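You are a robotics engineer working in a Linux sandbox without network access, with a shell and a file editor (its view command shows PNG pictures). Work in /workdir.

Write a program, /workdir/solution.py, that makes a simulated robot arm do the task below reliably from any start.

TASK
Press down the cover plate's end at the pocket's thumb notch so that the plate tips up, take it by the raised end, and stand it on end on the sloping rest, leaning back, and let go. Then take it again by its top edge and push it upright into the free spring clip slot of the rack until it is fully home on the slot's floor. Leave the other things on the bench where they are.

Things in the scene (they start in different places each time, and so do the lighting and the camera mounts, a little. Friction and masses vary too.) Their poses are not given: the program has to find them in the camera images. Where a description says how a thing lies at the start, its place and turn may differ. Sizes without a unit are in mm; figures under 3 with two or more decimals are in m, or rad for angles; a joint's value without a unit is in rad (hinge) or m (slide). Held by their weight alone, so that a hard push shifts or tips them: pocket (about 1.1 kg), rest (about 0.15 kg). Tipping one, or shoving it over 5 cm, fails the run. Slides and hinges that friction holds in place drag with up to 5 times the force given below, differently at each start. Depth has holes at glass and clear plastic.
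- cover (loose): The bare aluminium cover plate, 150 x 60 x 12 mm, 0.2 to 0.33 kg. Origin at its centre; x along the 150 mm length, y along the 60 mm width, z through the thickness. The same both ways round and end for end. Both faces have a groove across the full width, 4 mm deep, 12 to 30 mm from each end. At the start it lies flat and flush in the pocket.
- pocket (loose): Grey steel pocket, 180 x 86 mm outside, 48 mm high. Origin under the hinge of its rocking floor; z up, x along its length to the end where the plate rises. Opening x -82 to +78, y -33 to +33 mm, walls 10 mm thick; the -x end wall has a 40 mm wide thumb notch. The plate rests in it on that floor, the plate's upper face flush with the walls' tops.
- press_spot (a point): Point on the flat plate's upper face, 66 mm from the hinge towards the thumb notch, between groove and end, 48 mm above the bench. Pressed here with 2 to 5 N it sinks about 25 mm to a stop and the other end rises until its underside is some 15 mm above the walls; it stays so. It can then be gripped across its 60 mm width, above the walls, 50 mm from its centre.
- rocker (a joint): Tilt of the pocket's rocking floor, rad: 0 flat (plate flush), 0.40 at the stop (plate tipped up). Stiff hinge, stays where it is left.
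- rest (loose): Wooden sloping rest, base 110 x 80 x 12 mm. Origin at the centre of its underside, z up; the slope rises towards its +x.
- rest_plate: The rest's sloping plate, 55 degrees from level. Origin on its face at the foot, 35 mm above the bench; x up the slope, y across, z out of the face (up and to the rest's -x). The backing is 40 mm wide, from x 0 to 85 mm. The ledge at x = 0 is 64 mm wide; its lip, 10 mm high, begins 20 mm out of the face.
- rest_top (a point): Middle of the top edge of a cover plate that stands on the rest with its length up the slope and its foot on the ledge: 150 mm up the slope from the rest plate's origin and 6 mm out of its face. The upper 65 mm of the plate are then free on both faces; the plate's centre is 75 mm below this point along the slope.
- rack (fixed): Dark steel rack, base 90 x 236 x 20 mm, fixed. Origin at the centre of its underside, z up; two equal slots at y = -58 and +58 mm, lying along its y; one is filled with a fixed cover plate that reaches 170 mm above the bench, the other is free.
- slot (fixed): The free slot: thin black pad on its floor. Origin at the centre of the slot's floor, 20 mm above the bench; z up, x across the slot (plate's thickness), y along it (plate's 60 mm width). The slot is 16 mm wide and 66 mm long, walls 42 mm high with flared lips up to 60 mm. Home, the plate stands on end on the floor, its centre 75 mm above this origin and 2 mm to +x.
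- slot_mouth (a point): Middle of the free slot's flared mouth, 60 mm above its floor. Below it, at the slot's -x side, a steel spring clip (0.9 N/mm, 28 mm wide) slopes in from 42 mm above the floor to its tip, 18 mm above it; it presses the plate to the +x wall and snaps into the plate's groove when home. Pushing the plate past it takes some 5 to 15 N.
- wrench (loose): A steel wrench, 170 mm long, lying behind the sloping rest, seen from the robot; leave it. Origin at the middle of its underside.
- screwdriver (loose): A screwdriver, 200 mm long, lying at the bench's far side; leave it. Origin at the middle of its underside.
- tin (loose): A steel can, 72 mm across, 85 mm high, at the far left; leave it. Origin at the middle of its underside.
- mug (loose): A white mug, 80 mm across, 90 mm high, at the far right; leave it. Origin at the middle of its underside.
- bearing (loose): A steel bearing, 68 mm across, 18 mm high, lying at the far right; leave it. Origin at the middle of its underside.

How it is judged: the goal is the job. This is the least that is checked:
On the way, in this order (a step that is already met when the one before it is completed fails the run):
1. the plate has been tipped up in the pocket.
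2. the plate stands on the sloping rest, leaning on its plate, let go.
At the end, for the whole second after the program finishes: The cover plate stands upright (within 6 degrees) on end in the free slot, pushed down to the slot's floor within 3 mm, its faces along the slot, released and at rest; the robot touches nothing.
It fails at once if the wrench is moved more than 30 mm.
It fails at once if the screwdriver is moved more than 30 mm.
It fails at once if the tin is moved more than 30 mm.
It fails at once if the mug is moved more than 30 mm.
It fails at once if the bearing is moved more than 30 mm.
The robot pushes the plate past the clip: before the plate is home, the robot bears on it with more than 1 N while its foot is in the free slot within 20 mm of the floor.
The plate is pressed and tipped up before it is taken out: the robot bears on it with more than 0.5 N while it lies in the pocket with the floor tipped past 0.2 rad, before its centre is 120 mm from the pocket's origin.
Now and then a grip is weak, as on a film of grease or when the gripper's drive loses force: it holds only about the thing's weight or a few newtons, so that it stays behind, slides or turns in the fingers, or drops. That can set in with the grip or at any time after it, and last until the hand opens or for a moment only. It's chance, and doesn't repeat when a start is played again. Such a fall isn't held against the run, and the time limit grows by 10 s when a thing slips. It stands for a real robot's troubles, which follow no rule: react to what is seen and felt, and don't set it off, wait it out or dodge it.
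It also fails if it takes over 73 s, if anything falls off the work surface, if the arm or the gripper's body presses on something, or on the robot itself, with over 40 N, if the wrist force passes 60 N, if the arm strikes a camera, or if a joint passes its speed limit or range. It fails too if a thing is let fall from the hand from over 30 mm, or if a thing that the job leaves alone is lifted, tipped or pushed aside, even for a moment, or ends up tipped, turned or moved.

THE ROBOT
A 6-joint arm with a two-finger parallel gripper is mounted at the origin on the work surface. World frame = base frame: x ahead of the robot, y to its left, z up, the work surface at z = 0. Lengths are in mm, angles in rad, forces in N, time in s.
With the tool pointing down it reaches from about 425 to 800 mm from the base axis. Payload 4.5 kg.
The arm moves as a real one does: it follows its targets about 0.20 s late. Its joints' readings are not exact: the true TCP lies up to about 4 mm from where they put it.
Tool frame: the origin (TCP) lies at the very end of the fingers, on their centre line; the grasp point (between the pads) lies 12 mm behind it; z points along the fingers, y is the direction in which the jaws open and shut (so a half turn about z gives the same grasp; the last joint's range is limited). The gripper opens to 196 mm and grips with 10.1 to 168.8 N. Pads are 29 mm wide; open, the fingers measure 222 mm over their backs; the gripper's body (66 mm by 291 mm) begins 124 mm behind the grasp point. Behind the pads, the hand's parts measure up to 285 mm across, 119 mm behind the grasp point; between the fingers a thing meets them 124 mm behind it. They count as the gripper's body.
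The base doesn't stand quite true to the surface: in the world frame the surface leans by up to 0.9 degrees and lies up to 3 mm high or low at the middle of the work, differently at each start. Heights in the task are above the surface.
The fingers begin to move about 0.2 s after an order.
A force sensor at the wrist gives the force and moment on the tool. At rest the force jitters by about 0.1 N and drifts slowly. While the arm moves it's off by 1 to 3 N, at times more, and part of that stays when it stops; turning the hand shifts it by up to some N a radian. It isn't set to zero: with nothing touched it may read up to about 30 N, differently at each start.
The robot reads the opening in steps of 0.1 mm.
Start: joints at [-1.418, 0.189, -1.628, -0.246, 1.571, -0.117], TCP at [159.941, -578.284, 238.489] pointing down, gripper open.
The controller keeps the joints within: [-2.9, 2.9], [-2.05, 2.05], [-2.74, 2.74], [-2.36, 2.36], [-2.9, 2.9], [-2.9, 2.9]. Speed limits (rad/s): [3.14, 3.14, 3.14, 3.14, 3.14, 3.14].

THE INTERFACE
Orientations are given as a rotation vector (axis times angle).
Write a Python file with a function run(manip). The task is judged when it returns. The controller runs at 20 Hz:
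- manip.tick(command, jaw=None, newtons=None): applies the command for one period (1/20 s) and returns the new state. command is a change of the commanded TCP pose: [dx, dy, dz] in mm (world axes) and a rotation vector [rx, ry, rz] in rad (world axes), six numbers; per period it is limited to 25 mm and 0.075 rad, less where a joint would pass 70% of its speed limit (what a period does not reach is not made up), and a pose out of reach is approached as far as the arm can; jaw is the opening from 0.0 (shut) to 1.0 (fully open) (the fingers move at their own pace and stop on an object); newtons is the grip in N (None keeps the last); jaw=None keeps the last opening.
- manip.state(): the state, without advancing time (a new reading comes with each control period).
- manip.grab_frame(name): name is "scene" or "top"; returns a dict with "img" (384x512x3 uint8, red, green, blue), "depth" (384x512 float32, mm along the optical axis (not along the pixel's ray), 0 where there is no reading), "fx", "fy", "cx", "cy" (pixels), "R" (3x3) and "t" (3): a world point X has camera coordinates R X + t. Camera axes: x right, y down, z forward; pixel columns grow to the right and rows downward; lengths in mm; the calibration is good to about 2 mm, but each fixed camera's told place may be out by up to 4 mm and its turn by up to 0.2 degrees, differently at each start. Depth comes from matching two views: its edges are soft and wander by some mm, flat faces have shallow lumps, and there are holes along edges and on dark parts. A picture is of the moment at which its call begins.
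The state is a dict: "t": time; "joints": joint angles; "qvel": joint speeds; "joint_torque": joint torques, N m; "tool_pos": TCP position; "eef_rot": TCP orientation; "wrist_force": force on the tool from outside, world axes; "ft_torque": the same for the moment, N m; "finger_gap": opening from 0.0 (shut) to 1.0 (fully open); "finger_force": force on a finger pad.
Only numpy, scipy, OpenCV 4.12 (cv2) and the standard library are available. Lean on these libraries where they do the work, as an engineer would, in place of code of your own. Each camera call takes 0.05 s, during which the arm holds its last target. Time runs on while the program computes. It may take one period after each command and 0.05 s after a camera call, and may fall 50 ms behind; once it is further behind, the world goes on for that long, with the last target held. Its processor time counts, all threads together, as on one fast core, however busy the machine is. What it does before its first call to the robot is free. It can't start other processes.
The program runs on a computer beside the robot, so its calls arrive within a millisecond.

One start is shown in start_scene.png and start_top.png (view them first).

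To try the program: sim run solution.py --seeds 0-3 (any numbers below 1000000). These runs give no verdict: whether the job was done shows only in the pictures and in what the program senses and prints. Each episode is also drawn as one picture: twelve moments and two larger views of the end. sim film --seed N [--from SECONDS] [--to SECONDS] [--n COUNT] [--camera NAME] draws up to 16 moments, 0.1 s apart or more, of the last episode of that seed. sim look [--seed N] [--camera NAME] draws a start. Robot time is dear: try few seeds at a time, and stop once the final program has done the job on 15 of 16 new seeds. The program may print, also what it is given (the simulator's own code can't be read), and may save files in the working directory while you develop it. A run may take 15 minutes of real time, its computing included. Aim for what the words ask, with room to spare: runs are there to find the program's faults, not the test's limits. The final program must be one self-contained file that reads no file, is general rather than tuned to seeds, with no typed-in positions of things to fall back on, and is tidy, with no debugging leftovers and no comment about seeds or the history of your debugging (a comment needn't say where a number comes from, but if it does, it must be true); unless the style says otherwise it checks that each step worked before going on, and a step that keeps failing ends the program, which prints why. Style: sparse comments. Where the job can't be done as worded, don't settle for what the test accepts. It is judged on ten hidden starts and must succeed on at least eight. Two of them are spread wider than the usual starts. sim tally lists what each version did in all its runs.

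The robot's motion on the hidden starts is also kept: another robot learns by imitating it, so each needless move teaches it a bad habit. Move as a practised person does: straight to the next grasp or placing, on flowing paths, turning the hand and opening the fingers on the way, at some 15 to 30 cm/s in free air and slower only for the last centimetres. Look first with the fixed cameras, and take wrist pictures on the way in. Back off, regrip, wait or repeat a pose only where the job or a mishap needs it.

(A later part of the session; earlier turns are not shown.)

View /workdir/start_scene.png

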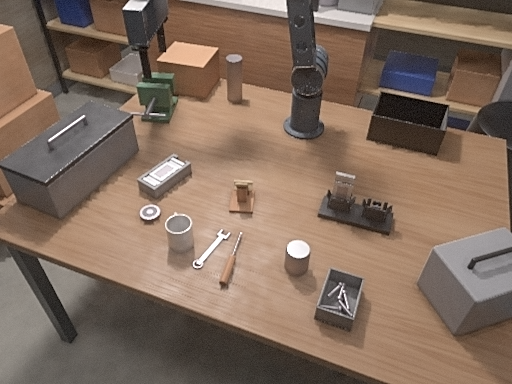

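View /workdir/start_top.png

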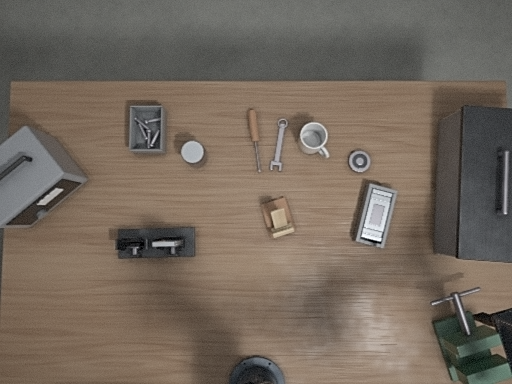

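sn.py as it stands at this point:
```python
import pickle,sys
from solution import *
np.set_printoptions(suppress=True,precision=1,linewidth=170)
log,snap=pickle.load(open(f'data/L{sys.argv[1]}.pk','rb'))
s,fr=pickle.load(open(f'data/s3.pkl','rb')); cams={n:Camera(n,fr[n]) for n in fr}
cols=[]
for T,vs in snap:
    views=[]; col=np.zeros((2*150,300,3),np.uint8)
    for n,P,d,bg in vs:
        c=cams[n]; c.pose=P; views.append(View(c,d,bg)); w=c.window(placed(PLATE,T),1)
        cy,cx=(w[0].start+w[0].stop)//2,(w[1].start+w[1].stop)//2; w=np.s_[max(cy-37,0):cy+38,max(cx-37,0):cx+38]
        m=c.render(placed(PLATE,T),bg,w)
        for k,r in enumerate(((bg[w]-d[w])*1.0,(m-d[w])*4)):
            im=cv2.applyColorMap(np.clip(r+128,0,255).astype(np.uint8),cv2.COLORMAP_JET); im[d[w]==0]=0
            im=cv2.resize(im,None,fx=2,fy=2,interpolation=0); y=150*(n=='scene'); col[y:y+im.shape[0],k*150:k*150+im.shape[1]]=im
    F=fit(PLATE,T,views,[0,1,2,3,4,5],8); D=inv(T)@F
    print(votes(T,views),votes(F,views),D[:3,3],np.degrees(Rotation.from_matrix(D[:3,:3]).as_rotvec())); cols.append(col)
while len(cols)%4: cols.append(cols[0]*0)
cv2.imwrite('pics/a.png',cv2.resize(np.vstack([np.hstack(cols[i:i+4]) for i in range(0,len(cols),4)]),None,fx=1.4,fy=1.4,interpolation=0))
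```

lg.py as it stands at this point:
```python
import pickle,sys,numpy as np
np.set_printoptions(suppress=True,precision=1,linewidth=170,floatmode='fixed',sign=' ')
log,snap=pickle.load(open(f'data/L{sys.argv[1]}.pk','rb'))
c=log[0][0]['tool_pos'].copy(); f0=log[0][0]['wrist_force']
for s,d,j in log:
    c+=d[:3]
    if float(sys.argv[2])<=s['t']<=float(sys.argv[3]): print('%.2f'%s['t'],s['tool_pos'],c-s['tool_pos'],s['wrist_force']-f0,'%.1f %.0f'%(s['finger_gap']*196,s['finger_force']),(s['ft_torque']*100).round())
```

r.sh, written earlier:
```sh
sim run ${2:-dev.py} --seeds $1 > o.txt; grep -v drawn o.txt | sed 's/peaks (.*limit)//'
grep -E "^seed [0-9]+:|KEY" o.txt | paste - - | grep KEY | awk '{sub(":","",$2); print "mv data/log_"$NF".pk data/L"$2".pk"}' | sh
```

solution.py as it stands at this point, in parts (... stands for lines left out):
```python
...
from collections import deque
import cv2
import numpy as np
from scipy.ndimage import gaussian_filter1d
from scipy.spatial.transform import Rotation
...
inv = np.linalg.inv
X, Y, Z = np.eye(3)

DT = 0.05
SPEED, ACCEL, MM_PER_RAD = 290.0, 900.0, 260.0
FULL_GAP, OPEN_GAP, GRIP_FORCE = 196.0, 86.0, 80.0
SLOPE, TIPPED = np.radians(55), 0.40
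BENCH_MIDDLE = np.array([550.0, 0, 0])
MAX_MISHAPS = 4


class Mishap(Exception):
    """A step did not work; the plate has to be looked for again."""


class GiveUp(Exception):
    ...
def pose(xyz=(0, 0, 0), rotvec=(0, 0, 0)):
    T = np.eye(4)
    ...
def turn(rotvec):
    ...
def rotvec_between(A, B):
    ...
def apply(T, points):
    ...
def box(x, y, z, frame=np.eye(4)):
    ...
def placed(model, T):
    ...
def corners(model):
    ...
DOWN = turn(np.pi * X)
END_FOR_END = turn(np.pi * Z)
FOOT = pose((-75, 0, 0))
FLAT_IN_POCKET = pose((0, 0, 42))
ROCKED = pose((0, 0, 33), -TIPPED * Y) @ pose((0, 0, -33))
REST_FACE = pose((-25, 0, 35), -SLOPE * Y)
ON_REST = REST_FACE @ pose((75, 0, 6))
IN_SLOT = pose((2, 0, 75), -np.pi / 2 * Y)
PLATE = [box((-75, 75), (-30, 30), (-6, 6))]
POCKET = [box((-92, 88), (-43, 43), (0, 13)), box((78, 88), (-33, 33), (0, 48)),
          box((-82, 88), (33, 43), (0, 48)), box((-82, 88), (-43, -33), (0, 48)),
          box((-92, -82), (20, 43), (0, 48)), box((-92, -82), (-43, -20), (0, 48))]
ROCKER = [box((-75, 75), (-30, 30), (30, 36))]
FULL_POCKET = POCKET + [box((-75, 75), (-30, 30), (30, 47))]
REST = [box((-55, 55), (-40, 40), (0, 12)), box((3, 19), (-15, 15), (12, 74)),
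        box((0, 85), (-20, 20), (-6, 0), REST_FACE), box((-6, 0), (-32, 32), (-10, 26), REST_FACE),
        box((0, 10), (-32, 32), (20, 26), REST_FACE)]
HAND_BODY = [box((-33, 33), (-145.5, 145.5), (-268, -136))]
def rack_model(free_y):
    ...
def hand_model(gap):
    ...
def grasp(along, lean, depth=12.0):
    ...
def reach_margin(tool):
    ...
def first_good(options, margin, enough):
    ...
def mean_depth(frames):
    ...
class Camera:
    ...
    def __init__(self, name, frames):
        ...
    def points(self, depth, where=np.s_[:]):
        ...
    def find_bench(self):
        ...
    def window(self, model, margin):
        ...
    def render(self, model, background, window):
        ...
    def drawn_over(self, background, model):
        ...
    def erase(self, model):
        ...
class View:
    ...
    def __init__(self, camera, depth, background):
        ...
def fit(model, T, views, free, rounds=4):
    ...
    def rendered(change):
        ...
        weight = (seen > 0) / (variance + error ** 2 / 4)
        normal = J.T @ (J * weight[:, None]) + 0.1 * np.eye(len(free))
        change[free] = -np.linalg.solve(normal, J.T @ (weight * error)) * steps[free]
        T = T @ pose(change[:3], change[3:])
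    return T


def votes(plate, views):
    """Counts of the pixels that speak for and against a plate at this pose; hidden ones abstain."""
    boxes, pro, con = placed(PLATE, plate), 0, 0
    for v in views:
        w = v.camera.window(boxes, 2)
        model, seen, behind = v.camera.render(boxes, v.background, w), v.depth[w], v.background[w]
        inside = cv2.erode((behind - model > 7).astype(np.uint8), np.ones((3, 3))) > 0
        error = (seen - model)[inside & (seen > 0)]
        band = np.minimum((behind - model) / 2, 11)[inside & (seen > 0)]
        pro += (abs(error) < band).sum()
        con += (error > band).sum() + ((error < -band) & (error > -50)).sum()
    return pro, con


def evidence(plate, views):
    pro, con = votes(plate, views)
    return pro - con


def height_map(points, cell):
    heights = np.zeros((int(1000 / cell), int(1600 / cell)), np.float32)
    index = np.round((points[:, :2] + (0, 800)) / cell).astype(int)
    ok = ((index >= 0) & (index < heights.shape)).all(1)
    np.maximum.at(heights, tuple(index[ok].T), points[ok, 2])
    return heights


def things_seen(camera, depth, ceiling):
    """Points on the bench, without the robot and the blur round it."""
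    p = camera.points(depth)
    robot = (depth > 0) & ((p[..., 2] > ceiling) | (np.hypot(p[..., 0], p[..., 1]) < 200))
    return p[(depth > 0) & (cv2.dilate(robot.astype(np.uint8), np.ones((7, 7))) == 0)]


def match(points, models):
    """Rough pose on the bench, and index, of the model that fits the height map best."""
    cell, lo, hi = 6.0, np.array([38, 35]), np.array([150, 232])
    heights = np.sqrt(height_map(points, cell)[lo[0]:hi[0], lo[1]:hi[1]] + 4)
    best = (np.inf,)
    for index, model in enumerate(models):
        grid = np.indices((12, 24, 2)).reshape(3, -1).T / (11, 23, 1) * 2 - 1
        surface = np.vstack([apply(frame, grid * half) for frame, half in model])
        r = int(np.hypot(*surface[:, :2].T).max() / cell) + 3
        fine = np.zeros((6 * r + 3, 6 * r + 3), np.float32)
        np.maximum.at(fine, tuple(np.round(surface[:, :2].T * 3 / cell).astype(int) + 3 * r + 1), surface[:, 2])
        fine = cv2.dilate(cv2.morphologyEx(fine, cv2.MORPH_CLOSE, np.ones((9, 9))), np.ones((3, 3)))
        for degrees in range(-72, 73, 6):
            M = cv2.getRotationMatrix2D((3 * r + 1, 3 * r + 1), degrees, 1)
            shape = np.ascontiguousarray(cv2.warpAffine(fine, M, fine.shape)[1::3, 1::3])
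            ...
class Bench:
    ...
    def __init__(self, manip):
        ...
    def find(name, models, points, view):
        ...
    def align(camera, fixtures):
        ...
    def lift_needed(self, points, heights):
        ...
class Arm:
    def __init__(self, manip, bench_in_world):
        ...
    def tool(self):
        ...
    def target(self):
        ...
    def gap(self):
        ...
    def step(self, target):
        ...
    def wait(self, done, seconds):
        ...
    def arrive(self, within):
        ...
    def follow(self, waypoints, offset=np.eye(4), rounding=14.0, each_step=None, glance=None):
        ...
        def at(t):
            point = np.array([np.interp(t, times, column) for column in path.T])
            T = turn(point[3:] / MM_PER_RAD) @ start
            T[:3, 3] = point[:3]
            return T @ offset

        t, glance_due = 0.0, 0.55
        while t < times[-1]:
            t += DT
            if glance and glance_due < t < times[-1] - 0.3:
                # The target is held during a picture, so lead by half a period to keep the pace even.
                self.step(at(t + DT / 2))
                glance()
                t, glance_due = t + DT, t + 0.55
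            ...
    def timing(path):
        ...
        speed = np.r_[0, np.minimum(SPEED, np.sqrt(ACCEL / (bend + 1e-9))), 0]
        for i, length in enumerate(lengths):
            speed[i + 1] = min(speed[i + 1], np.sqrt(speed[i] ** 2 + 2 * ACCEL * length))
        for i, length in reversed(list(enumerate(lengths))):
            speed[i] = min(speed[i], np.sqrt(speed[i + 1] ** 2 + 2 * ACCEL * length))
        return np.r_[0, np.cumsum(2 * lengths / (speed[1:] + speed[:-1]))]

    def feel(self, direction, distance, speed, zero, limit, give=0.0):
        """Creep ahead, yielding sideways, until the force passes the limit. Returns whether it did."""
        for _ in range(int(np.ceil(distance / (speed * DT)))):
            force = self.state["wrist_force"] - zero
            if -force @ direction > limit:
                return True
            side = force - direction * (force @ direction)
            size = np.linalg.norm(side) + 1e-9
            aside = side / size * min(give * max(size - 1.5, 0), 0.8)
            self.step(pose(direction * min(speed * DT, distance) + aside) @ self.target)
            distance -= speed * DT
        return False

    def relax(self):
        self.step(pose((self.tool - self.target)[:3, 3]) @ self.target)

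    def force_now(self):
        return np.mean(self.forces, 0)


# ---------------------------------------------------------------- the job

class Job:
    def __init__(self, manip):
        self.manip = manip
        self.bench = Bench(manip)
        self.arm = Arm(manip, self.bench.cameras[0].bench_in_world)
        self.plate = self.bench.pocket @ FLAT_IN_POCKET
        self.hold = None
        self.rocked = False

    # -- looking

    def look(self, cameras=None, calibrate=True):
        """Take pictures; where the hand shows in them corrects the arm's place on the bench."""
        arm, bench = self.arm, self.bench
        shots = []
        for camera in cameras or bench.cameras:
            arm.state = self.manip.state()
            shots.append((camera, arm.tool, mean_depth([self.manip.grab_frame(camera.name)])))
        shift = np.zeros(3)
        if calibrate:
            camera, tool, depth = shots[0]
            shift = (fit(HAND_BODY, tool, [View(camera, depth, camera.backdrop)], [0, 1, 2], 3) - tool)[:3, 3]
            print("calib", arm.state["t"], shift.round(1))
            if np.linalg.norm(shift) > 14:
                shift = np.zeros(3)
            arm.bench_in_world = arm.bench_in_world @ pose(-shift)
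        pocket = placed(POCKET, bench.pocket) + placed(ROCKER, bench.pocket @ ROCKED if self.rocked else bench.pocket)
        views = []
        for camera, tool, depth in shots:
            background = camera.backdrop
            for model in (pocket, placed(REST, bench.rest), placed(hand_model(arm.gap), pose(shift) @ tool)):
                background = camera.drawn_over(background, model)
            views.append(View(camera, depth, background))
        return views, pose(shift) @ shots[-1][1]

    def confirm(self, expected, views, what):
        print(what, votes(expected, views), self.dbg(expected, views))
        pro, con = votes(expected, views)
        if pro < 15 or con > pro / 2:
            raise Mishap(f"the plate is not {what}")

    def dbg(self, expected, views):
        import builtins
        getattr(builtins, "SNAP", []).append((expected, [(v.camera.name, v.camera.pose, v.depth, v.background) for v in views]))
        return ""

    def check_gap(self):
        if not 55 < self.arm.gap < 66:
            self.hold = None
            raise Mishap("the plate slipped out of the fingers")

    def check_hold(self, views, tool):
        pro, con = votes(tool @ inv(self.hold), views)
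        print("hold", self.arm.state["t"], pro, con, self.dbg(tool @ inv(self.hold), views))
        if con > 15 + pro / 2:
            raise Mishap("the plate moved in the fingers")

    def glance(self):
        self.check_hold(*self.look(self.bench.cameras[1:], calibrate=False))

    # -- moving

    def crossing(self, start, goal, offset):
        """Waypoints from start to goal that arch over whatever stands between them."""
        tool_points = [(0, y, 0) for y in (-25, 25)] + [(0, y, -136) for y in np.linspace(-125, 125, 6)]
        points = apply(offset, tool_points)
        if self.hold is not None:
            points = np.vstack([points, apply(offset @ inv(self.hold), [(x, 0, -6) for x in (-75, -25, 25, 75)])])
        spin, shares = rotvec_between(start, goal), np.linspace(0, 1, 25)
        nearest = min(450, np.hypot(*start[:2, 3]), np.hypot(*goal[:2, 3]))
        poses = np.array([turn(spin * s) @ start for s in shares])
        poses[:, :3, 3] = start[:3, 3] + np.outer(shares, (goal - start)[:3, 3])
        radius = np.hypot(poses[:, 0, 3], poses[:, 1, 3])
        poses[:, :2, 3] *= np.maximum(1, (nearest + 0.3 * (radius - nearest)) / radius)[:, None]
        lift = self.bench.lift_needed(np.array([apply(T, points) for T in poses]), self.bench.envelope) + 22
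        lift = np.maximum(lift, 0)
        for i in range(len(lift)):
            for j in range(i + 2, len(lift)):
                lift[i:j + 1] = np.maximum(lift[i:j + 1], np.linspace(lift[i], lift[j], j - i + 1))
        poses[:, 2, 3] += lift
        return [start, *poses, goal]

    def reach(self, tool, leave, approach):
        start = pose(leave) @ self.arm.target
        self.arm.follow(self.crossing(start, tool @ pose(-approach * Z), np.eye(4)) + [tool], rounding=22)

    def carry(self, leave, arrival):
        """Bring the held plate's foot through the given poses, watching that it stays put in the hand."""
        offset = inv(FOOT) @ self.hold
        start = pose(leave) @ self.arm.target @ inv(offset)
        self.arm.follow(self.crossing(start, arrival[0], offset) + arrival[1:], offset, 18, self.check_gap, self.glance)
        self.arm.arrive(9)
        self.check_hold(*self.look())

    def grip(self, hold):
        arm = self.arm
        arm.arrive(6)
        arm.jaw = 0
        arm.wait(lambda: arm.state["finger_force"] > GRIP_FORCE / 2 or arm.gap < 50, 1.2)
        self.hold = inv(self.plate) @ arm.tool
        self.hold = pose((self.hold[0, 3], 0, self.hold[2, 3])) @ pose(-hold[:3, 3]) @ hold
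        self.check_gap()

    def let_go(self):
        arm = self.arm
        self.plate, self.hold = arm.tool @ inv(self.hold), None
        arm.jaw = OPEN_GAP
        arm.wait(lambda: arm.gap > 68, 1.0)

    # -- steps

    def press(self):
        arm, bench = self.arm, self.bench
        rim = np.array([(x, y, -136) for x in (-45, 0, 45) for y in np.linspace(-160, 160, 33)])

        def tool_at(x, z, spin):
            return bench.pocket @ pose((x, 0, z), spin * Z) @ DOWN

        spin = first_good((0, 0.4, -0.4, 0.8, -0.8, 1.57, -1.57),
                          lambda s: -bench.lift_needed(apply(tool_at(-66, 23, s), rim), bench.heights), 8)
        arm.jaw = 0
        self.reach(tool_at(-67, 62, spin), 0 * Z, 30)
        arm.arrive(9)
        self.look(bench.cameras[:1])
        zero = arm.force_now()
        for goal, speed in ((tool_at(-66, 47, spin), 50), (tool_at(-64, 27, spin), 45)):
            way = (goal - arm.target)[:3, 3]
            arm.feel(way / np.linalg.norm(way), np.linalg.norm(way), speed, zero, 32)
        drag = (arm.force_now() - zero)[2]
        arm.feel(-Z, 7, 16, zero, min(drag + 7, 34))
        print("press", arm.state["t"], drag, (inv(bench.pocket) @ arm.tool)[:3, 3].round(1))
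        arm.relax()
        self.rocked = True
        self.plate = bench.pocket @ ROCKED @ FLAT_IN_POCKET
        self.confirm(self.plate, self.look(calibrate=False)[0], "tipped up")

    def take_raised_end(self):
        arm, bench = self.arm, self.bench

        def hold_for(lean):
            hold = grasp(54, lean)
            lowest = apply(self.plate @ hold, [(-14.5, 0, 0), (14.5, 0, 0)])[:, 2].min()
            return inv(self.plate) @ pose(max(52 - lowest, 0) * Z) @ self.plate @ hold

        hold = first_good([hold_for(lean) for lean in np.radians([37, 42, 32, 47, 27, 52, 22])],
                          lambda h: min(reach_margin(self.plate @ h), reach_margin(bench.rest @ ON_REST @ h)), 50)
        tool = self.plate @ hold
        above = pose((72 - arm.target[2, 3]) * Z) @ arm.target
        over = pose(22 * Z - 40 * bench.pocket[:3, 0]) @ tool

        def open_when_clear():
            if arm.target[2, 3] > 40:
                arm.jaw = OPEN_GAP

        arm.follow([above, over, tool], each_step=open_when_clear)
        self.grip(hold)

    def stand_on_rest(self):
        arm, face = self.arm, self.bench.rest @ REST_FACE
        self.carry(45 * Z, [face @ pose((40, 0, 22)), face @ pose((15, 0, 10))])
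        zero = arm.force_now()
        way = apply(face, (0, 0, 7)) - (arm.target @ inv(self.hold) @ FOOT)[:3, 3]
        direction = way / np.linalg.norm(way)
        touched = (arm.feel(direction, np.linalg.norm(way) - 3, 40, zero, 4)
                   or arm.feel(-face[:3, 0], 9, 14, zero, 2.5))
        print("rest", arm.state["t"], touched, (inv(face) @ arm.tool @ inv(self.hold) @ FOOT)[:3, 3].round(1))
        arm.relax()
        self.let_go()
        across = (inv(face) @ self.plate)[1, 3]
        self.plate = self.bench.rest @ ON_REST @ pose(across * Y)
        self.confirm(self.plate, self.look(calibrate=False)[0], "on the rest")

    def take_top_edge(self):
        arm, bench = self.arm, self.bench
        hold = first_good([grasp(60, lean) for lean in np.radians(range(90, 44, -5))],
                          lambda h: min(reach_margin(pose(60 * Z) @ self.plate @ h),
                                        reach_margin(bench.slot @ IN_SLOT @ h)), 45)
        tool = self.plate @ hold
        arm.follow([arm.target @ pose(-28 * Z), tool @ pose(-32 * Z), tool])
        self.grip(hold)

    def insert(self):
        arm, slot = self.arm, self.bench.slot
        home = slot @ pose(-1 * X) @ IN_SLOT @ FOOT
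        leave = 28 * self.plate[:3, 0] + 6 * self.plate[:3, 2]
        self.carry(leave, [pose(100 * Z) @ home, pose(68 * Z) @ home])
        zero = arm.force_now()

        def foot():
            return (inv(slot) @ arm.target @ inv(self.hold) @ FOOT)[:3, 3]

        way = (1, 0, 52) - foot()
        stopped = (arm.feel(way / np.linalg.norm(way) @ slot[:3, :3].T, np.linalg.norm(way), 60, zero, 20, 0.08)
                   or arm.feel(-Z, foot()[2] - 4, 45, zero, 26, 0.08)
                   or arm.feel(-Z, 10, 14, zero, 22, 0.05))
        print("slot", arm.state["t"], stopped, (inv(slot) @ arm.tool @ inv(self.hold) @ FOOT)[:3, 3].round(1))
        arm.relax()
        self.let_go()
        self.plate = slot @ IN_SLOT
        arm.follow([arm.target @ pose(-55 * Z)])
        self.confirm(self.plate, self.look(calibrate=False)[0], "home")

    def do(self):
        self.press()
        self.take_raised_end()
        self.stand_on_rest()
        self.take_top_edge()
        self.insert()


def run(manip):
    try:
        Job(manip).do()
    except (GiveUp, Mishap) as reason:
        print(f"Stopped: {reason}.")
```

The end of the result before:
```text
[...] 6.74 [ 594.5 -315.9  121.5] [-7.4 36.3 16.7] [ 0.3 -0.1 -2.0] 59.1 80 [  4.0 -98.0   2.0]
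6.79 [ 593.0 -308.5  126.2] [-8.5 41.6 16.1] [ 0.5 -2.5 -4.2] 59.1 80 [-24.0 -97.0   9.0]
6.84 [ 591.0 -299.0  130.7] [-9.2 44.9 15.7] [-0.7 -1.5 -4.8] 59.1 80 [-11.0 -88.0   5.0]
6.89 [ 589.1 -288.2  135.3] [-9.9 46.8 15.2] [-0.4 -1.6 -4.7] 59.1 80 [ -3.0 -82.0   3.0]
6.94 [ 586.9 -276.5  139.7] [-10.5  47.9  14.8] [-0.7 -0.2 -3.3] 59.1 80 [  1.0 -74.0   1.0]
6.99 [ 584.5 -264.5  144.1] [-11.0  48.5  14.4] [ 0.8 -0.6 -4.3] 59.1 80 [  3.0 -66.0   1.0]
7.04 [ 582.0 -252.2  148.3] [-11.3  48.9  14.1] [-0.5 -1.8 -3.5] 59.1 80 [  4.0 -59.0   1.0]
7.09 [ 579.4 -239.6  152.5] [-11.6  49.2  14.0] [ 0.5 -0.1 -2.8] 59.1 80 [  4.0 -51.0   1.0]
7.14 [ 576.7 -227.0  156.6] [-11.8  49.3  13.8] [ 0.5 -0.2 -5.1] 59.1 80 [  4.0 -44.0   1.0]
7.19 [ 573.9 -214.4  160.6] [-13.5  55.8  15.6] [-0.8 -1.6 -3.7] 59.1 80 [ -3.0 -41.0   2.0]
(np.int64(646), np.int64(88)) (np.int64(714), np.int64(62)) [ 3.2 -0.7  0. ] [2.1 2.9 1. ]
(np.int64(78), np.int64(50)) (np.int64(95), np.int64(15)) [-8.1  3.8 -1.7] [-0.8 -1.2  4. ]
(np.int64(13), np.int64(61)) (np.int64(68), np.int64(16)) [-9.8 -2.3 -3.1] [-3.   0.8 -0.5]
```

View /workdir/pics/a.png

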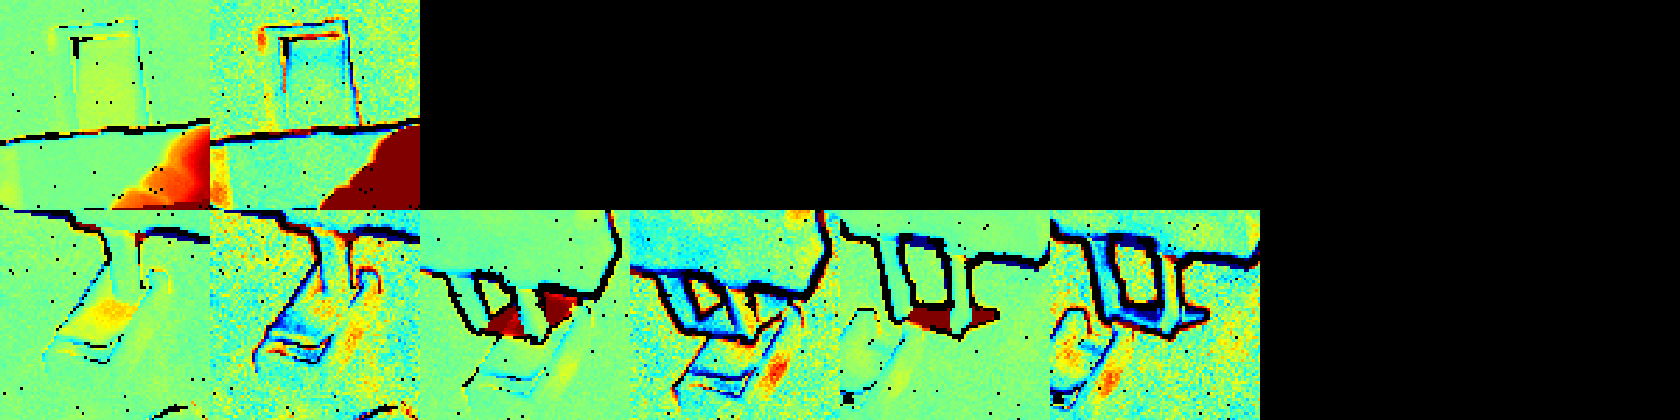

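```bash
cd /workdir; python3 - <<'E'
s=open('solution.py').read()
a=s.index("def votes("); b=s.index("def height_map(")
s=s[:a]+'''def votes(plate, views):
    """Counts of the pixels that speak for and against a plate at this pose; hidden ones abstain."""
    boxes, pro, con = placed(PLATE, plate), 0, 0
    for v in views:
        w = v.camera.window(boxes, 2)
        model, seen, behind = v.camera.render(boxes, v.background, w), v.depth[w], v.background[w]
        inside = (cv2.erode((behind - model > 7).astype(np.uint8), np.ones((3, 3))) > 0) & (seen > 0)
        error, contrast = (seen - model)[inside], (behind - model)[inside]
        band = np.minimum(contrast / 2, 8 + contrast / 10)
        pro += np.count_nonzero(abs(error) < band)
        con += np.count_nonzero((abs(error) >= band) & (error > -60))
    return pro, con


def evidence(plate, views):
    pro, con = votes(plate, views)
    return pro - con


def is_seen(plate, views, least=40):
    pro, con = votes(plate, views)
    return pro >= least and con < pro / 3


def plate_guesses(views):
    """Rough plate poses from the largest patches that stand out of the background."""
    for v in views:
        p = v.camera.points(v.depth)
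        new = (v.depth > 0) & (v.background - v.depth > 7) & (abs(p - (600, 0, 95)) < (350, 650, 100)).all(-1)
        new = cv2.morphologyEx(new.astype(np.uint8), cv2.MORPH_OPEN, np.ones((4, 4)))
        _, labels, stats, _ = cv2.connectedComponentsWithStats(new)
        for label in np.argsort(-stats[1:, cv2.CC_STAT_AREA])[:3] + 1:
            patch = p[cv2.erode((labels == label).astype(np.uint8), np.ones((3, 3))) > 0]
            if len(patch) < 40:
                continue
            middle = patch.mean(0)
            length, _, normal = np.linalg.svd(patch - middle, full_matrices=False)[2]
            normal = normal * np.sign(normal @ (v.camera.pose[:3, 3] - middle))
            T = pose(middle - 6 * normal)
            T[:3, :3] = np.c_[length, np.cross(normal, length), normal]
            yield max((T @ pose(d * X) for d in range(-40, 41, 10)), key=lambda guess: evidence(guess, views))


'''+s[b:]
a=s.index("# ---------------------------------------------------------------- the job")
s=s[:a]+'''# ---------------------------------------------------------------- the job

class Job:
    """Each step returns the step that follows it."""

    def __init__(self, manip):
        self.manip = manip
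        self.bench = Bench(manip)
        self.arm = Arm(manip, self.bench.cameras[0].bench_in_world)
        self.plate = self.bench.pocket @ FLAT_IN_POCKET
        self.hold = None
        self.floor = np.eye(4)
        self.leave = np.zeros(3)
        self.slipping = False
        self.rested = False

    def do(self):
        step, mishaps = self.press, 0
        while step:
            try:
                step = step()
            except Mishap as mishap:
                mishaps += 1
                if mishaps > MAX_MISHAPS:
                    raise GiveUp(f"too many mishaps, the last being that {mishap}")
                print(f"{self.arm.state['t']:.1f} s: {mishap}.")
                step = self.recover(step)

    # -- looking

    def look(self, cameras=None, calibrate=False, with_rest=True):
        """Views, and the tool's pose in the last. To calibrate is to place the arm by its hand in the first."""
        arm, bench = self.arm, self.bench
        shots = []
        for camera in cameras or bench.cameras:
            arm.state = self.manip.state()
            shots.append((camera, arm.tool, mean_depth([self.manip.grab_frame(camera.name)])))
        shift = np.zeros(3)
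        if calibrate:
            camera, tool, depth = shots[0]
            shift = (fit(HAND_BODY, tool, [View(camera, depth, camera.backdrop)], [0, 1, 2], 3) - tool)[:3, 3]
            print("calib", arm.state["t"], shift.round(1))  # DBG
            if np.linalg.norm(shift) > 14:
                shift = np.zeros(3)
            arm.bench_in_world = arm.bench_in_world @ pose(-shift)
        known = [placed(POCKET + placed(ROCKER, self.floor), bench.pocket)] + [placed(REST, bench.rest)] * with_rest
        views = []
        for camera, tool, depth in shots:
            background = camera.backdrop
            for model in known + [placed(hand_model(arm.gap), pose(shift) @ tool)]:
                background = camera.drawn_over(background, model)
            views.append(View(camera, depth, background))
        return views, pose(shift) @ shots[-1][1]

    def confirm(self, what):
        views, _ = self.look()
        self.dbg(what, self.plate, views)  # DBG
        if not is_seen(self.plate, views):
            raise Mishap(f"the plate is not {what}")
        return views

    def dbg(self, what, expected, views):  # DBG
        import builtins  # DBG
        print(what, round(self.arm.state["t"], 2), votes(expected, views))  # DBG
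        getattr(builtins, "SNAP", []).append((expected, [(v.camera.name, v.camera.pose, v.depth, v.background) for v in views]))  # DBG

    def check_gap(self):
        if not 55 < self.arm.gap < 66:
            raise Mishap("the plate is not between the fingers")

    def slipped(self, tool, swing, slide=0):
        """The held plate's pose, had it swung about the pads and slid along its length."""
        return tool @ pose(-9 * Z, swing * Y) @ pose(9 * Z) @ inv(self.hold) @ pose(-slide * X)

    def check_hold(self, views, tool):
        kept = evidence(self.slipped(tool, 0), views)
        swung = max(evidence(self.slipped(tool, a), views) for a in np.radians([-15, 12, 22, 32, 44, 56]))
        self.dbg(f"hold {kept} {swung}", self.slipped(tool, 0), views)  # DBG
        if swung > max(kept, 0) * 1.3 + 30:
            raise Mishap("the plate turned in the fingers")

    def glance(self):
        self.check_hold(*self.look(self.bench.cameras[1:]))

    # -- moving

    def crossing(self, start, goal, offset):
        """Waypoints from start to goal that arch over whatever stands between them."""
        points = apply(offset, [(0, y, 0) for y in (-25, 25)] + [(0, y, -136) for y in np.linspace(-125, 125, 6)])
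        if self.hold is not None:
            points = np.vstack([points, apply(offset @ inv(self.hold), [(x, 0, -6) for x in (-75, -25, 25, 75)])])
        spin, shares = rotvec_between(start, goal), np.linspace(0, 1, 25)
        poses = np.array([turn(spin * s) @ start for s in shares])
        poses[:, :3, 3] = start[:3, 3] + np.outer(shares, (goal - start)[:3, 3])
        radius = np.hypot(poses[:, 0, 3], poses[:, 1, 3])
        nearest = min(450, radius[0], radius[-1])
        poses[:, :2, 3] *= np.maximum(1, (nearest + 0.3 * (radius - nearest)) / radius)[:, None]
        swept = np.array([apply(T, points) for T in poses])
        if self.slipping:
            swept = np.concatenate([swept, swept[:, :1] - 115 * Z], axis=1)
        lift = np.maximum(self.bench.lift_needed(swept, self.bench.envelope) + 22, 0)
        for i in range(len(lift)):
            for j in range(i + 2, len(lift)):
                lift[i:j + 1] = np.maximum(lift[i:j + 1], np.linspace(lift[i], lift[j], j - i + 1))
        poses[:, 2, 3] += lift
        return [start, *poses, goal]

    def reach(self, tool, approach=35):
        self.arm.follow(self.crossing(self.arm.target, tool @ pose(-approach * Z), np.eye(4)) + [tool], rounding=22)

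    def carry(self, arrival):
        """Bring the held plate's foot through the given poses, watching that it stays put in the hand."""
        arm, offset = self.arm, inv(FOOT) @ self.hold
        start = pose(self.leave) @ arm.target @ inv(offset)
        self.leave = np.zeros(3)
        if np.linalg.norm((arrival[-1] - start)[:2, 3]) > 30:
            arrival = self.crossing(start, arrival[0], offset) + arrival[1:]
        else:
            arrival = arrival[-1:]
        arm.follow(arrival, offset, 18, self.check_gap, self.glance)
        arm.arrive(9)
        self.check_hold(*self.look(calibrate=True))
        self.check_gap()

    def foot(self, tool):
        return tool @ inv(self.hold) @ FOOT

    def grip(self, hold, leave):
        arm = self.arm
        arm.arrive(10)
        arm.jaw = 0
        arm.wait(lambda: arm.state["finger_force"] > GRIP_FORCE / 2 or arm.gap < 50, 1.2)
        self.check_gap()
        self.hold, self.leave, self.slipping = hold.copy(), leave, False
        self.hold[:3, 3] = (inv(self.plate) @ arm.tool)[:3, 3] * (1, 0, 1)

    def let_go(self):
        arm = self.arm
        self.plate, self.hold, self.slipping = arm.tool @ inv(self.hold), None, False
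        arm.jaw = OPEN_GAP
        if not arm.wait(lambda: arm.gap > 68, 1.5):
            raise GiveUp("the gripper does not open")

    def top_edge_hold(self):
        home = self.bench.slot @ IN_SLOT
        return first_good([grasp(60, lean) for lean in np.radians(range(90, 44, -5))],
                          lambda h: min(reach_margin(pose(60 * Z) @ self.plate @ h), reach_margin(home @ h)), 45)

    # -- steps

    def press(self):
        arm, bench = self.arm, self.bench
        body = [(x, y, -136) for x in (-45, 0, 45) for y in np.linspace(-160, 160, 33)]

        def tool_at(x, z, spin):
            return bench.pocket @ pose((x, 0, z), spin * Z) @ DOWN

        spin = first_good((0, 0.4, -0.4, 0.8, -0.8, 1.57, -1.57),
                          lambda s: -bench.lift_needed(apply(tool_at(-66, 20, s), body), bench.heights), 8)
        arm.jaw = 0
        self.reach(tool_at(-67, 60, spin))
        arm.arrive(12)
        self.look(bench.cameras[:1], calibrate=True)
        zero = arm.force_now()
        for goal in (tool_at(-66, 47, spin), tool_at(-64, 25, spin)):
            arm.feel((goal - arm.target)[:3, 3], 48, zero, 32)
        drag = (arm.state["wrist_force"] - zero)[2]
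        hit = arm.feel(-12 * Z, 18, zero, min(drag + 5, 34))
        print("press", arm.state["t"], drag, hit, (inv(bench.pocket) @ arm.tool)[:3, 3].round(1))  # DBG
        arm.relax()
        self.floor = ROCKED
        self.plate = bench.pocket @ ROCKED @ FLAT_IN_POCKET
        self.confirm("tipped up")
        return self.take_raised_end

    def take_raised_end(self):
        arm, bench = self.arm, self.bench
        hold = first_good([self.hold_above(self.plate, 54, lean, 52) for lean in np.radians([37, 42, 32, 47, 27, 52, 22])],
                          lambda h: min(reach_margin(self.plate @ h), reach_margin(bench.rest @ ON_REST @ h)), 50)
        tool = self.plate @ hold

        def open_when_clear():
            if arm.target[2, 3] > 40:
                arm.jaw = OPEN_GAP

        if arm.target[2, 3] < 48:
            above = pose((72 - arm.target[2, 3]) * Z) @ arm.target
            arm.follow([above, pose(20 * Z - 30 * bench.pocket[:3, 0]) @ tool, tool], each_step=open_when_clear)
        else:
            self.reach(tool)
        self.grip(hold, 45 * Z)
        return self.stand_on_rest

    @staticmethod
    def hold_above(plate, along, lean, height):
        """A grasp that keeps the fingertips above a height."""
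        tool = plate @ grasp(along, lean)
        lowest = apply(tool, [(x, y, 0) for x in (-14.5, 14.5) for y in (-50, 50)])[:, 2].min()
        return inv(plate) @ pose(max(height - lowest, 0) * Z) @ tool

    def stand_on_rest(self):
        arm, face = self.arm, self.bench.rest @ REST_FACE
        # A plate that has swung down in the fingers is set in foot first and then leaned back.
        length = self.foot(arm.tool)[:3, 0]
        steep = np.clip(np.arcsin(length[2]) - SLOPE, 0, np.pi / 2 - SLOPE) * self.slipping
        seat = face @ pose((6 * np.sin(steep), 0, 6.7), -steep * Y)
        out = 1 - steep / (np.pi / 2 - SLOPE)
        self.carry([seat @ pose((40, 0, 15 * out)), seat @ pose((16, 0, 4 * out))])
        zero = arm.force_now()
        touched = (arm.feel((seat @ pose(2 * X) - self.foot(arm.target))[:3, 3], 40, zero, 4)
                   or arm.feel(-12 * seat[:3, 0], 15, zero, 2.5))
        print("rest", arm.state["t"], touched, (inv(face) @ self.foot(arm.tool))[:3, 3].round(1))  # DBG
        arm.relax()
        self.check_gap()
        if steep > 0.05:
            offset = inv(FOOT) @ self.hold
            leaned = [self.foot(arm.target) @ turn(steep * share * Y) for share in np.linspace(1, 0.2, 9)]
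            arm.follow([first_good(leaned, lambda T: reach_margin(T @ offset), 12)], offset)
            arm.arrive(3)
        self.let_go()
        self.plate = self.bench.rest @ ON_REST @ pose((inv(face) @ self.plate)[1, 3] * Y)
        self.confirm("on the rest")
        return self.take_top_edge

    def take_top_edge(self):
        arm, hold = self.arm, self.top_edge_hold()
        self.rested = True
        tool = self.plate @ hold
        if np.linalg.norm((tool - arm.target)[:3, 3]) < 40:
            arm.follow([arm.target @ pose(-28 * Z), tool @ pose(-32 * Z), tool])
        else:
            self.reach(tool)
        self.grip(hold, self.plate[:3, :3] @ (28, 0, 6))
        return self.bring_to_slot

    def bring_to_slot(self):
        upright = self.bench.slot @ pose(-X) @ IN_SLOT @ FOOT
        self.carry([upright @ pose(105 * X), upright @ pose(68 * X)])
        return self.push_home

    def push_home(self):
        arm, slot = self.arm, self.bench.slot
        zero, down = arm.force_now(), -slot[:3, 2]

        def height(tool):
            return (inv(slot) @ self.foot(tool))[2, 3]

        stopped = False
        if height(arm.target) > 58:
            stopped = arm.feel(apply(slot, (1, 0, 54)) - self.foot(arm.target)[:3, 3], 60, zero, 15, 0.08)
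        stopped = (stopped or arm.feel(down * max(height(arm.target) - 22, 0.1), 55, zero, 22, 0.08)
                   or arm.feel(down * max(height(arm.target) - 3, 0.1), 35, zero, 25, 0.06)
                   or arm.feel(down * 14, 16, zero, 21, 0.05))
        reached = height(arm.tool)
        print("slot", arm.state["t"], stopped, (inv(slot) @ self.foot(arm.tool))[:3, 3].round(1))  # DBG
        arm.relax()
        self.let_go()
        self.plate = slot @ IN_SLOT
        arm.follow([arm.target @ pose(-55 * Z)])
        self.confirm("in the slot")
        if not stopped or abs(reached) > 5:
            raise Mishap("the plate was not felt to reach the slot's floor")
        return None

    # -- mishaps

    def recover(self, step):
        arm = self.arm
        arm.arrive(2)
        if self.hold is not None and 55 < arm.gap < 66:
            views, tool = self.look()
            guess = max((self.slipped(tool, a, d) for a in np.radians(range(-36, 91, 6)) for d in (0, 8, 16)),
                        key=lambda plate: evidence(plate, views))
            self.hold, self.slipping = inv(fit(PLATE, guess, views, [0, 2, 4])) @ tool, True
            self.dbg("rehold", tool @ inv(self.hold), views)  # DBG
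            return step
        self.hold, self.slipping, arm.jaw = None, False, OPEN_GAP
        if arm.target[2, 3] < 48:
            arm.jaw = 0
        arm.follow([pose(max(110 - arm.target[2, 3], 10) * Z) @ arm.target])
        arm.jaw = OPEN_GAP
        azimuth = np.arctan2(arm.target[1, 3], arm.target[0, 3])
        for aside in (0, -np.sign(azimuth) * 0.6):
            self.reach(turn((azimuth + aside) * Z) @ pose((390, 0, 250)) @ DOWN, 0)
            arm.arrive(10)
            step = self.find_plate()
            if step:
                return step
        raise GiveUp("the plate is nowhere to be seen")

    def find_plate(self):
        """Locate the plate and the rest anew; returns the step to go on with."""
        bench = self.bench
        views, _ = self.look(with_rest=False)
        loaded = fit(REST + placed(PLATE, ON_REST), bench.rest, views, [0, 1, 5], 8)
        plate = fit(PLATE, loaded @ ON_REST, views, [0, 1, 2, 4, 5])
        if is_seen(plate, views, 250) and abs((inv(loaded @ ON_REST) @ plate)[:3, 3] / (5, 20, 5)).max() < 1:
            bench.rest = loaded
            self.plate = loaded @ ON_REST @ pose((inv(loaded) @ plate)[1, 3] * Y)
            return self.take_top_edge
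        cost, rough, _ = match(things_seen(views[0].camera, views[0].depth, 225), [REST])
        bench.rest = fit(REST, rough if cost < 2.5 else bench.rest, views, [0, 1, 5], 6)
        views = [View(v.camera, v.depth, v.camera.drawn_over(v.background, placed(REST, bench.rest))) for v in views]
        guesses = [bench.pocket @ ROCKED @ FLAT_IN_POCKET, bench.pocket @ FLAT_IN_POCKET,
                   max((bench.slot @ pose(z * Z) @ IN_SLOT for z in range(0, 50, 6)), key=lambda T: evidence(T, views)),
                   *plate_guesses(views)]
        guesses = sorted(guesses, key=lambda T: -evidence(T, views))[:3]
        plate = max((fit(PLATE, T, views, list(range(6)), 6) for T in guesses), key=lambda T: evidence(T, views))
        self.dbg("found", plate, views)  # DBG
        print(plate.round(2))  # DBG
        if not is_seen(plate, views, 200):
            return None
        # Of the plate's like poses, keep the one with x uphill and z up or, if it is steep, towards the robot.
        plate = plate if plate[2, 0] > 0 else plate @ END_FOR_END
        facing = plate[2, 2] if plate[2, 0] < 0.9 else -plate[:2, 2] @ plate[:2, 3]
        self.plate = plate if facing > 0 else plate @ DOWN
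        for floor, step in ((np.eye(4), self.press), (ROCKED, self.take_raised_end)):
            off = inv(bench.pocket @ floor @ FLAT_IN_POCKET) @ self.plate
            if (abs(off[:3, 3]) < (12, 6, 5)).all() and off[2, 2] > 0.994 and abs(off[0, 1]) < 0.1:
                self.plate = bench.pocket @ floor @ FLAT_IN_POCKET @ pose(off[0, 3] * X)
                return step
        if self.rested and (abs((inv(bench.slot) @ self.plate @ FOOT)[:3, 3] - 20 * Z) < (12, 10, 30)).all():
            return self.take_in_slot
        return self.take_fallen

    def take_in_slot(self):
        arm, hold = self.arm, self.top_edge_hold()
        self.reach(self.plate @ hold)
        self.grip(hold, np.zeros(3))
        upright = self.bench.slot @ IN_SLOT
        upright[:3, 3] = self.foot(arm.target)[:3, 3]
        arm.follow([upright], inv(FOOT) @ self.hold)
        arm.arrive(2)
        return self.push_home

    def take_fallen(self):
        bench = self.bench
        if abs(self.plate[2, 1]) > 0.75:
            raise GiveUp("the plate lies on its long edge, where it cannot be taken across its width")
        fingers = [(x, s * y, 0) for x in (-16, -8, 0, 8, 16) for y in (36, 42, 48, 54, 58) for s in (-1, 1)]
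        body = [(x, y, -136) for x in (-40, 0, 40) for y in np.linspace(-155, 155, 32)]
        heights = np.where(bench.heights > 5, bench.heights, 0)
        options = []
        for plate in (self.plate, self.plate @ END_FOR_END):
            for along in (35, 50, 20, 60, 5):
                for lean in np.radians([25, 15, 35, 5, 45, 60, 75, 90]):
                    hold = self.hold_above(plate, along, lean, 2.5)
                    for _ in range(2):
                        lift = bench.lift_needed(apply(plate @ hold, fingers), heights) + 2
                        hold = inv(plate) @ pose(max(lift, 0) * Z) @ plate @ hold
                    tool = plate @ hold
                    bite = 6 - apply(hold, [(-8, 0, 0), (8, 0, 0)])[:, 2].min()
                    outward = tool[:2, 0] @ tool[:2, 3] / np.linalg.norm(tool[:2, 0]) / np.linalg.norm(tool[:2, 3])
                    margin = min(reach_margin(tool) / 25, reach_margin(bench.rest @ ON_REST @ hold) / 25, bite / 3.5 - 1,
                                 -bench.lift_needed(apply(tool, body), heights) / 10, 2 * outward + 1.2,
                                 (-tool[2, 2] - 0.7) * 10, (plate[2, 0] + 0.35) * 5)
                    options.append((margin, plate, hold))
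        margin, self.plate, hold = first_good(options, lambda option: option[0], 1)
        print("fallen", margin, hold[:3, 3], hold[:3, 2])  # DBG
        if margin <= 0:
            raise GiveUp("there is no room to take the plate where it fell")
        self.reach(self.plate @ hold @ pose(-8 * Z))
        self.arm.arrive(8)
        self.look(bench.cameras[:1], calibrate=True)
        if self.arm.feel((self.plate @ hold - self.arm.target)[:3, 3], 20, self.arm.force_now(), 5):
            self.arm.relax()
        self.grip(hold, 45 * Z)
        return self.stand_on_rest


def run(manip):
    try:
        Job(manip).do()
        print("The plate is home.")
    except GiveUp as reason:
        print(f"Stopped: {reason}.")
'''
s=s.replace('''    def feel(self, direction, distance, speed, zero, limit, give=0.0):
        """Creep ahead, yielding sideways, until the force passes the limit. Returns whether it did."""
''','''    def feel(self, way, speed, zero, limit, give=0.0):
        """Creep along a vector, yielding sideways, until the force passes the limit. Returns whether it did."""
        distance = np.linalg.norm(way)
        direction = way / distance
''').replace("t + DT, t + 0.55","t + DT, t + 0.45").replace("MAX_MISHAPS = 4","MAX_MISHAPS = 6")
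open('solution.py','w').write(s)
E
sh r.sh 3;  python3 sn.py 3; python3 lg.py 3 3.8 4.6
```

```text
seed 3: ran (18.52 s, 0.42 s of it while the program computed)
  : {'wrist_N': 23.24, 'joint_speed': 0.63}
  printed:
    calib 3.1167 [-1.2 -3.3  1.9]
    press 4.4667 3.591882643867176 True [-63.7  -0.7  21.5]
    tipped up 4.57 (np.int64(662), np.int64(77))
    hold 93 33 6.82 (np.int64(114), np.int64(21))
    hold 81 10 7.27 (np.int64(91), np.int64(10))
    hold 12 -44 7.72 (np.int64(19), np.int64(7))
    hold 149 35 8.17 (np.int64(155), np.int64(6))
    calib 8.8167 [ 0.4  0.8 -1.3]
    hold 230 142 8.82 (np.int64(249), np.int64(19))
    rest 9.3667 True [ 5.5 -0.2  7. ]
    on the rest 9.77 (np.int64(220), np.int64(11))
    hold 134 0 12.42 (np.int64(135), np.int64(1))
    hold 310 87 12.87 (np.int64(320), np.int64(10))
    hold 543 390 13.32 (np.int64(543), np.int64(0))
    hold 669 545 13.77 (np.int64(677), np.int64(8))
    calib 14.3667 [ 0.4  1.1 -0.3]
    hold 662 345 14.37 (np.int64(680), np.int64(18))
    slot 16.2667 True [ 2.9 -2.1  1.1]
    in the slot 17.17 (np.int64(413), np.int64(16))
    The plate is home.
    KEY 00093086
1 run
(np.int64(662), np.int64(77)) (np.int64(712), np.int64(63)) [ 2.5 -0.8  0.5] [1.3 1.9 1.9]
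(np.int64(114), np.int64(21)) (np.int64(110), np.int64(4)) [-9.   4.  -2.5] [-1.6 -1.5  4.7]
(np.int64(91), np.int64(10)) (np.int64(106), np.int64(5)) [-7.6  1.8 -1.7] [-3.7  1.1  1. ]
(np.int64(19), np.int64(7)) (np.int64(32), np.int64(3)) [-7.2  1.2 -2.1] [ 1.4 -0.4 -2.4]
(np.int64(155), np.int64(6)) (np.int64(175), np.int64(4)) [-7.2  1.  -1.4] [-3.1 -1.8 -0.9]
(np.int64(249), np.int64(19)) (np.int64(255), np.int64(14)) [-4.7  3.2 -2.4] [ 3.   0.1 -1.9]
(np.int64(220), np.int64(11)) (np.int64(223), np.int64(5)) [-3.1  1.7 -1.9] [-0.1 -0.6 -1.5]
(np.int64(135), np.int64(1)) (np.int64(135), np.int64(0)) [-19.    1.1  -0. ] [-2.   2.5  2. ]
(np.int64(320), np.int64(10)) (np.int64(326), np.int64(0)) [-0.5  2.9  1.3] [ 0.4  0.8 -2.9]
(np.int64(543), np.int64(0)) (np.int64(567), np.int64(0)) [-2.   2.4  1.2] [-1.4 -1.2 -1.6]
(np.int64(677), np.int64(8)) (np.int64(712), np.int64(2)) [-3.3  3.1  1.3] [ 2.6  0.1 -1.8]
(np.int64(680), np.int64(18)) (np.int64(675), np.int64(7)) [-2.3  2.   1.6] [-1.6  1.1 -0. ]
(np.int64(413), np.int64(16)) (np.int64(429), np.int64(6)) [-3.8  0.7 -0.5] [ 1.1 -3.2  0. ]
3.82 [ 491.1 -345.5   36.5] [ 0.7  0.9 -9.9] [-1.8 -0.1  3.1] 0.4 1 [-0.0 43.0  2.0]
3.87 [ 491.4 -345.4   34.1] [  0.7   0.9 -10.0] [-3.3  0.0  2.6] 0.4 1 [-4.0 51.0  1.0]
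3.92 [ 491.5 -345.3   31.7] [ 0.8  0.8 -9.9] [-2.8  0.0  3.0] 0.4 1 [-5.0 56.0  1.0]
3.97 [ 491.7 -345.3   29.2] [ 0.9  0.8 -9.9] [-3.5 -0.4  2.8] 0.4 1 [-6.0 64.0  2.0]
4.02 [ 491.9 -345.2   26.8] [ 0.7  0.7 -7.9] [-3.0 -1.0  2.3] 0.4 1 [-10.0  68.0   1.0]
4.07 [ 492.0 -345.1   24.5] [ 0.6  0.6 -6.5] [-3.3 -1.2  1.8] 0.4 1 [-18.0  67.0   1.0]
4.12 [ 492.2 -345.0   22.7] [ 0.5  0.5 -5.6] [-3.4 -1.1  1.8] 0.4 1 [-20.0  65.0   1.0]
4.17 [ 492.3 -345.0   21.2] [ 0.4  0.5 -5.0] [-3.3 -0.8  1.7] 0.4 1 [-19.0  65.0   2.0]
4.22 [ 492.4 -345.0   20.0] [ 0.2  0.5 -4.7] [-2.7 -0.7  1.7] 0.4 1 [-15.0  60.0   1.0]
4.27 [ 492.6 -345.0   18.9] [ 0.1  0.5 -4.5] [-2.4 -0.4  1.7] 0.4 1 [-11.0  52.0   2.0]
4.32 [ 492.7 -345.0   17.9] [ 0.0  0.5 -4.4] [-2.4 -0.6  1.9] 0.4 1 [-5.0 39.0  1.0]
4.37 [ 492.8 -345.0   17.0] [-0.1  0.5 -4.4] [-2.0 -0.3  2.3] 0.4 1 [  7.0  18.0   1.0]
4.42 [ 492.9 -345.0   16.1] [-0.2  0.5 -4.4] [-2.2 -0.1  2.4] 0.4 1 [  2.0  23.0   1.0]
4.47 [ 493.0 -345.1   15.4] [-0.3  0.6 -4.6] [-6.9  2.9 12.2] 0.4 7 [  86.0  143.0    6.0]
4.52 [ 493.5 -345.5   15.2] [-0.4  0.4  0.2] [-8.7  3.2 17.5] 0.4 9 [ 100.0  178.0    9.0]
```

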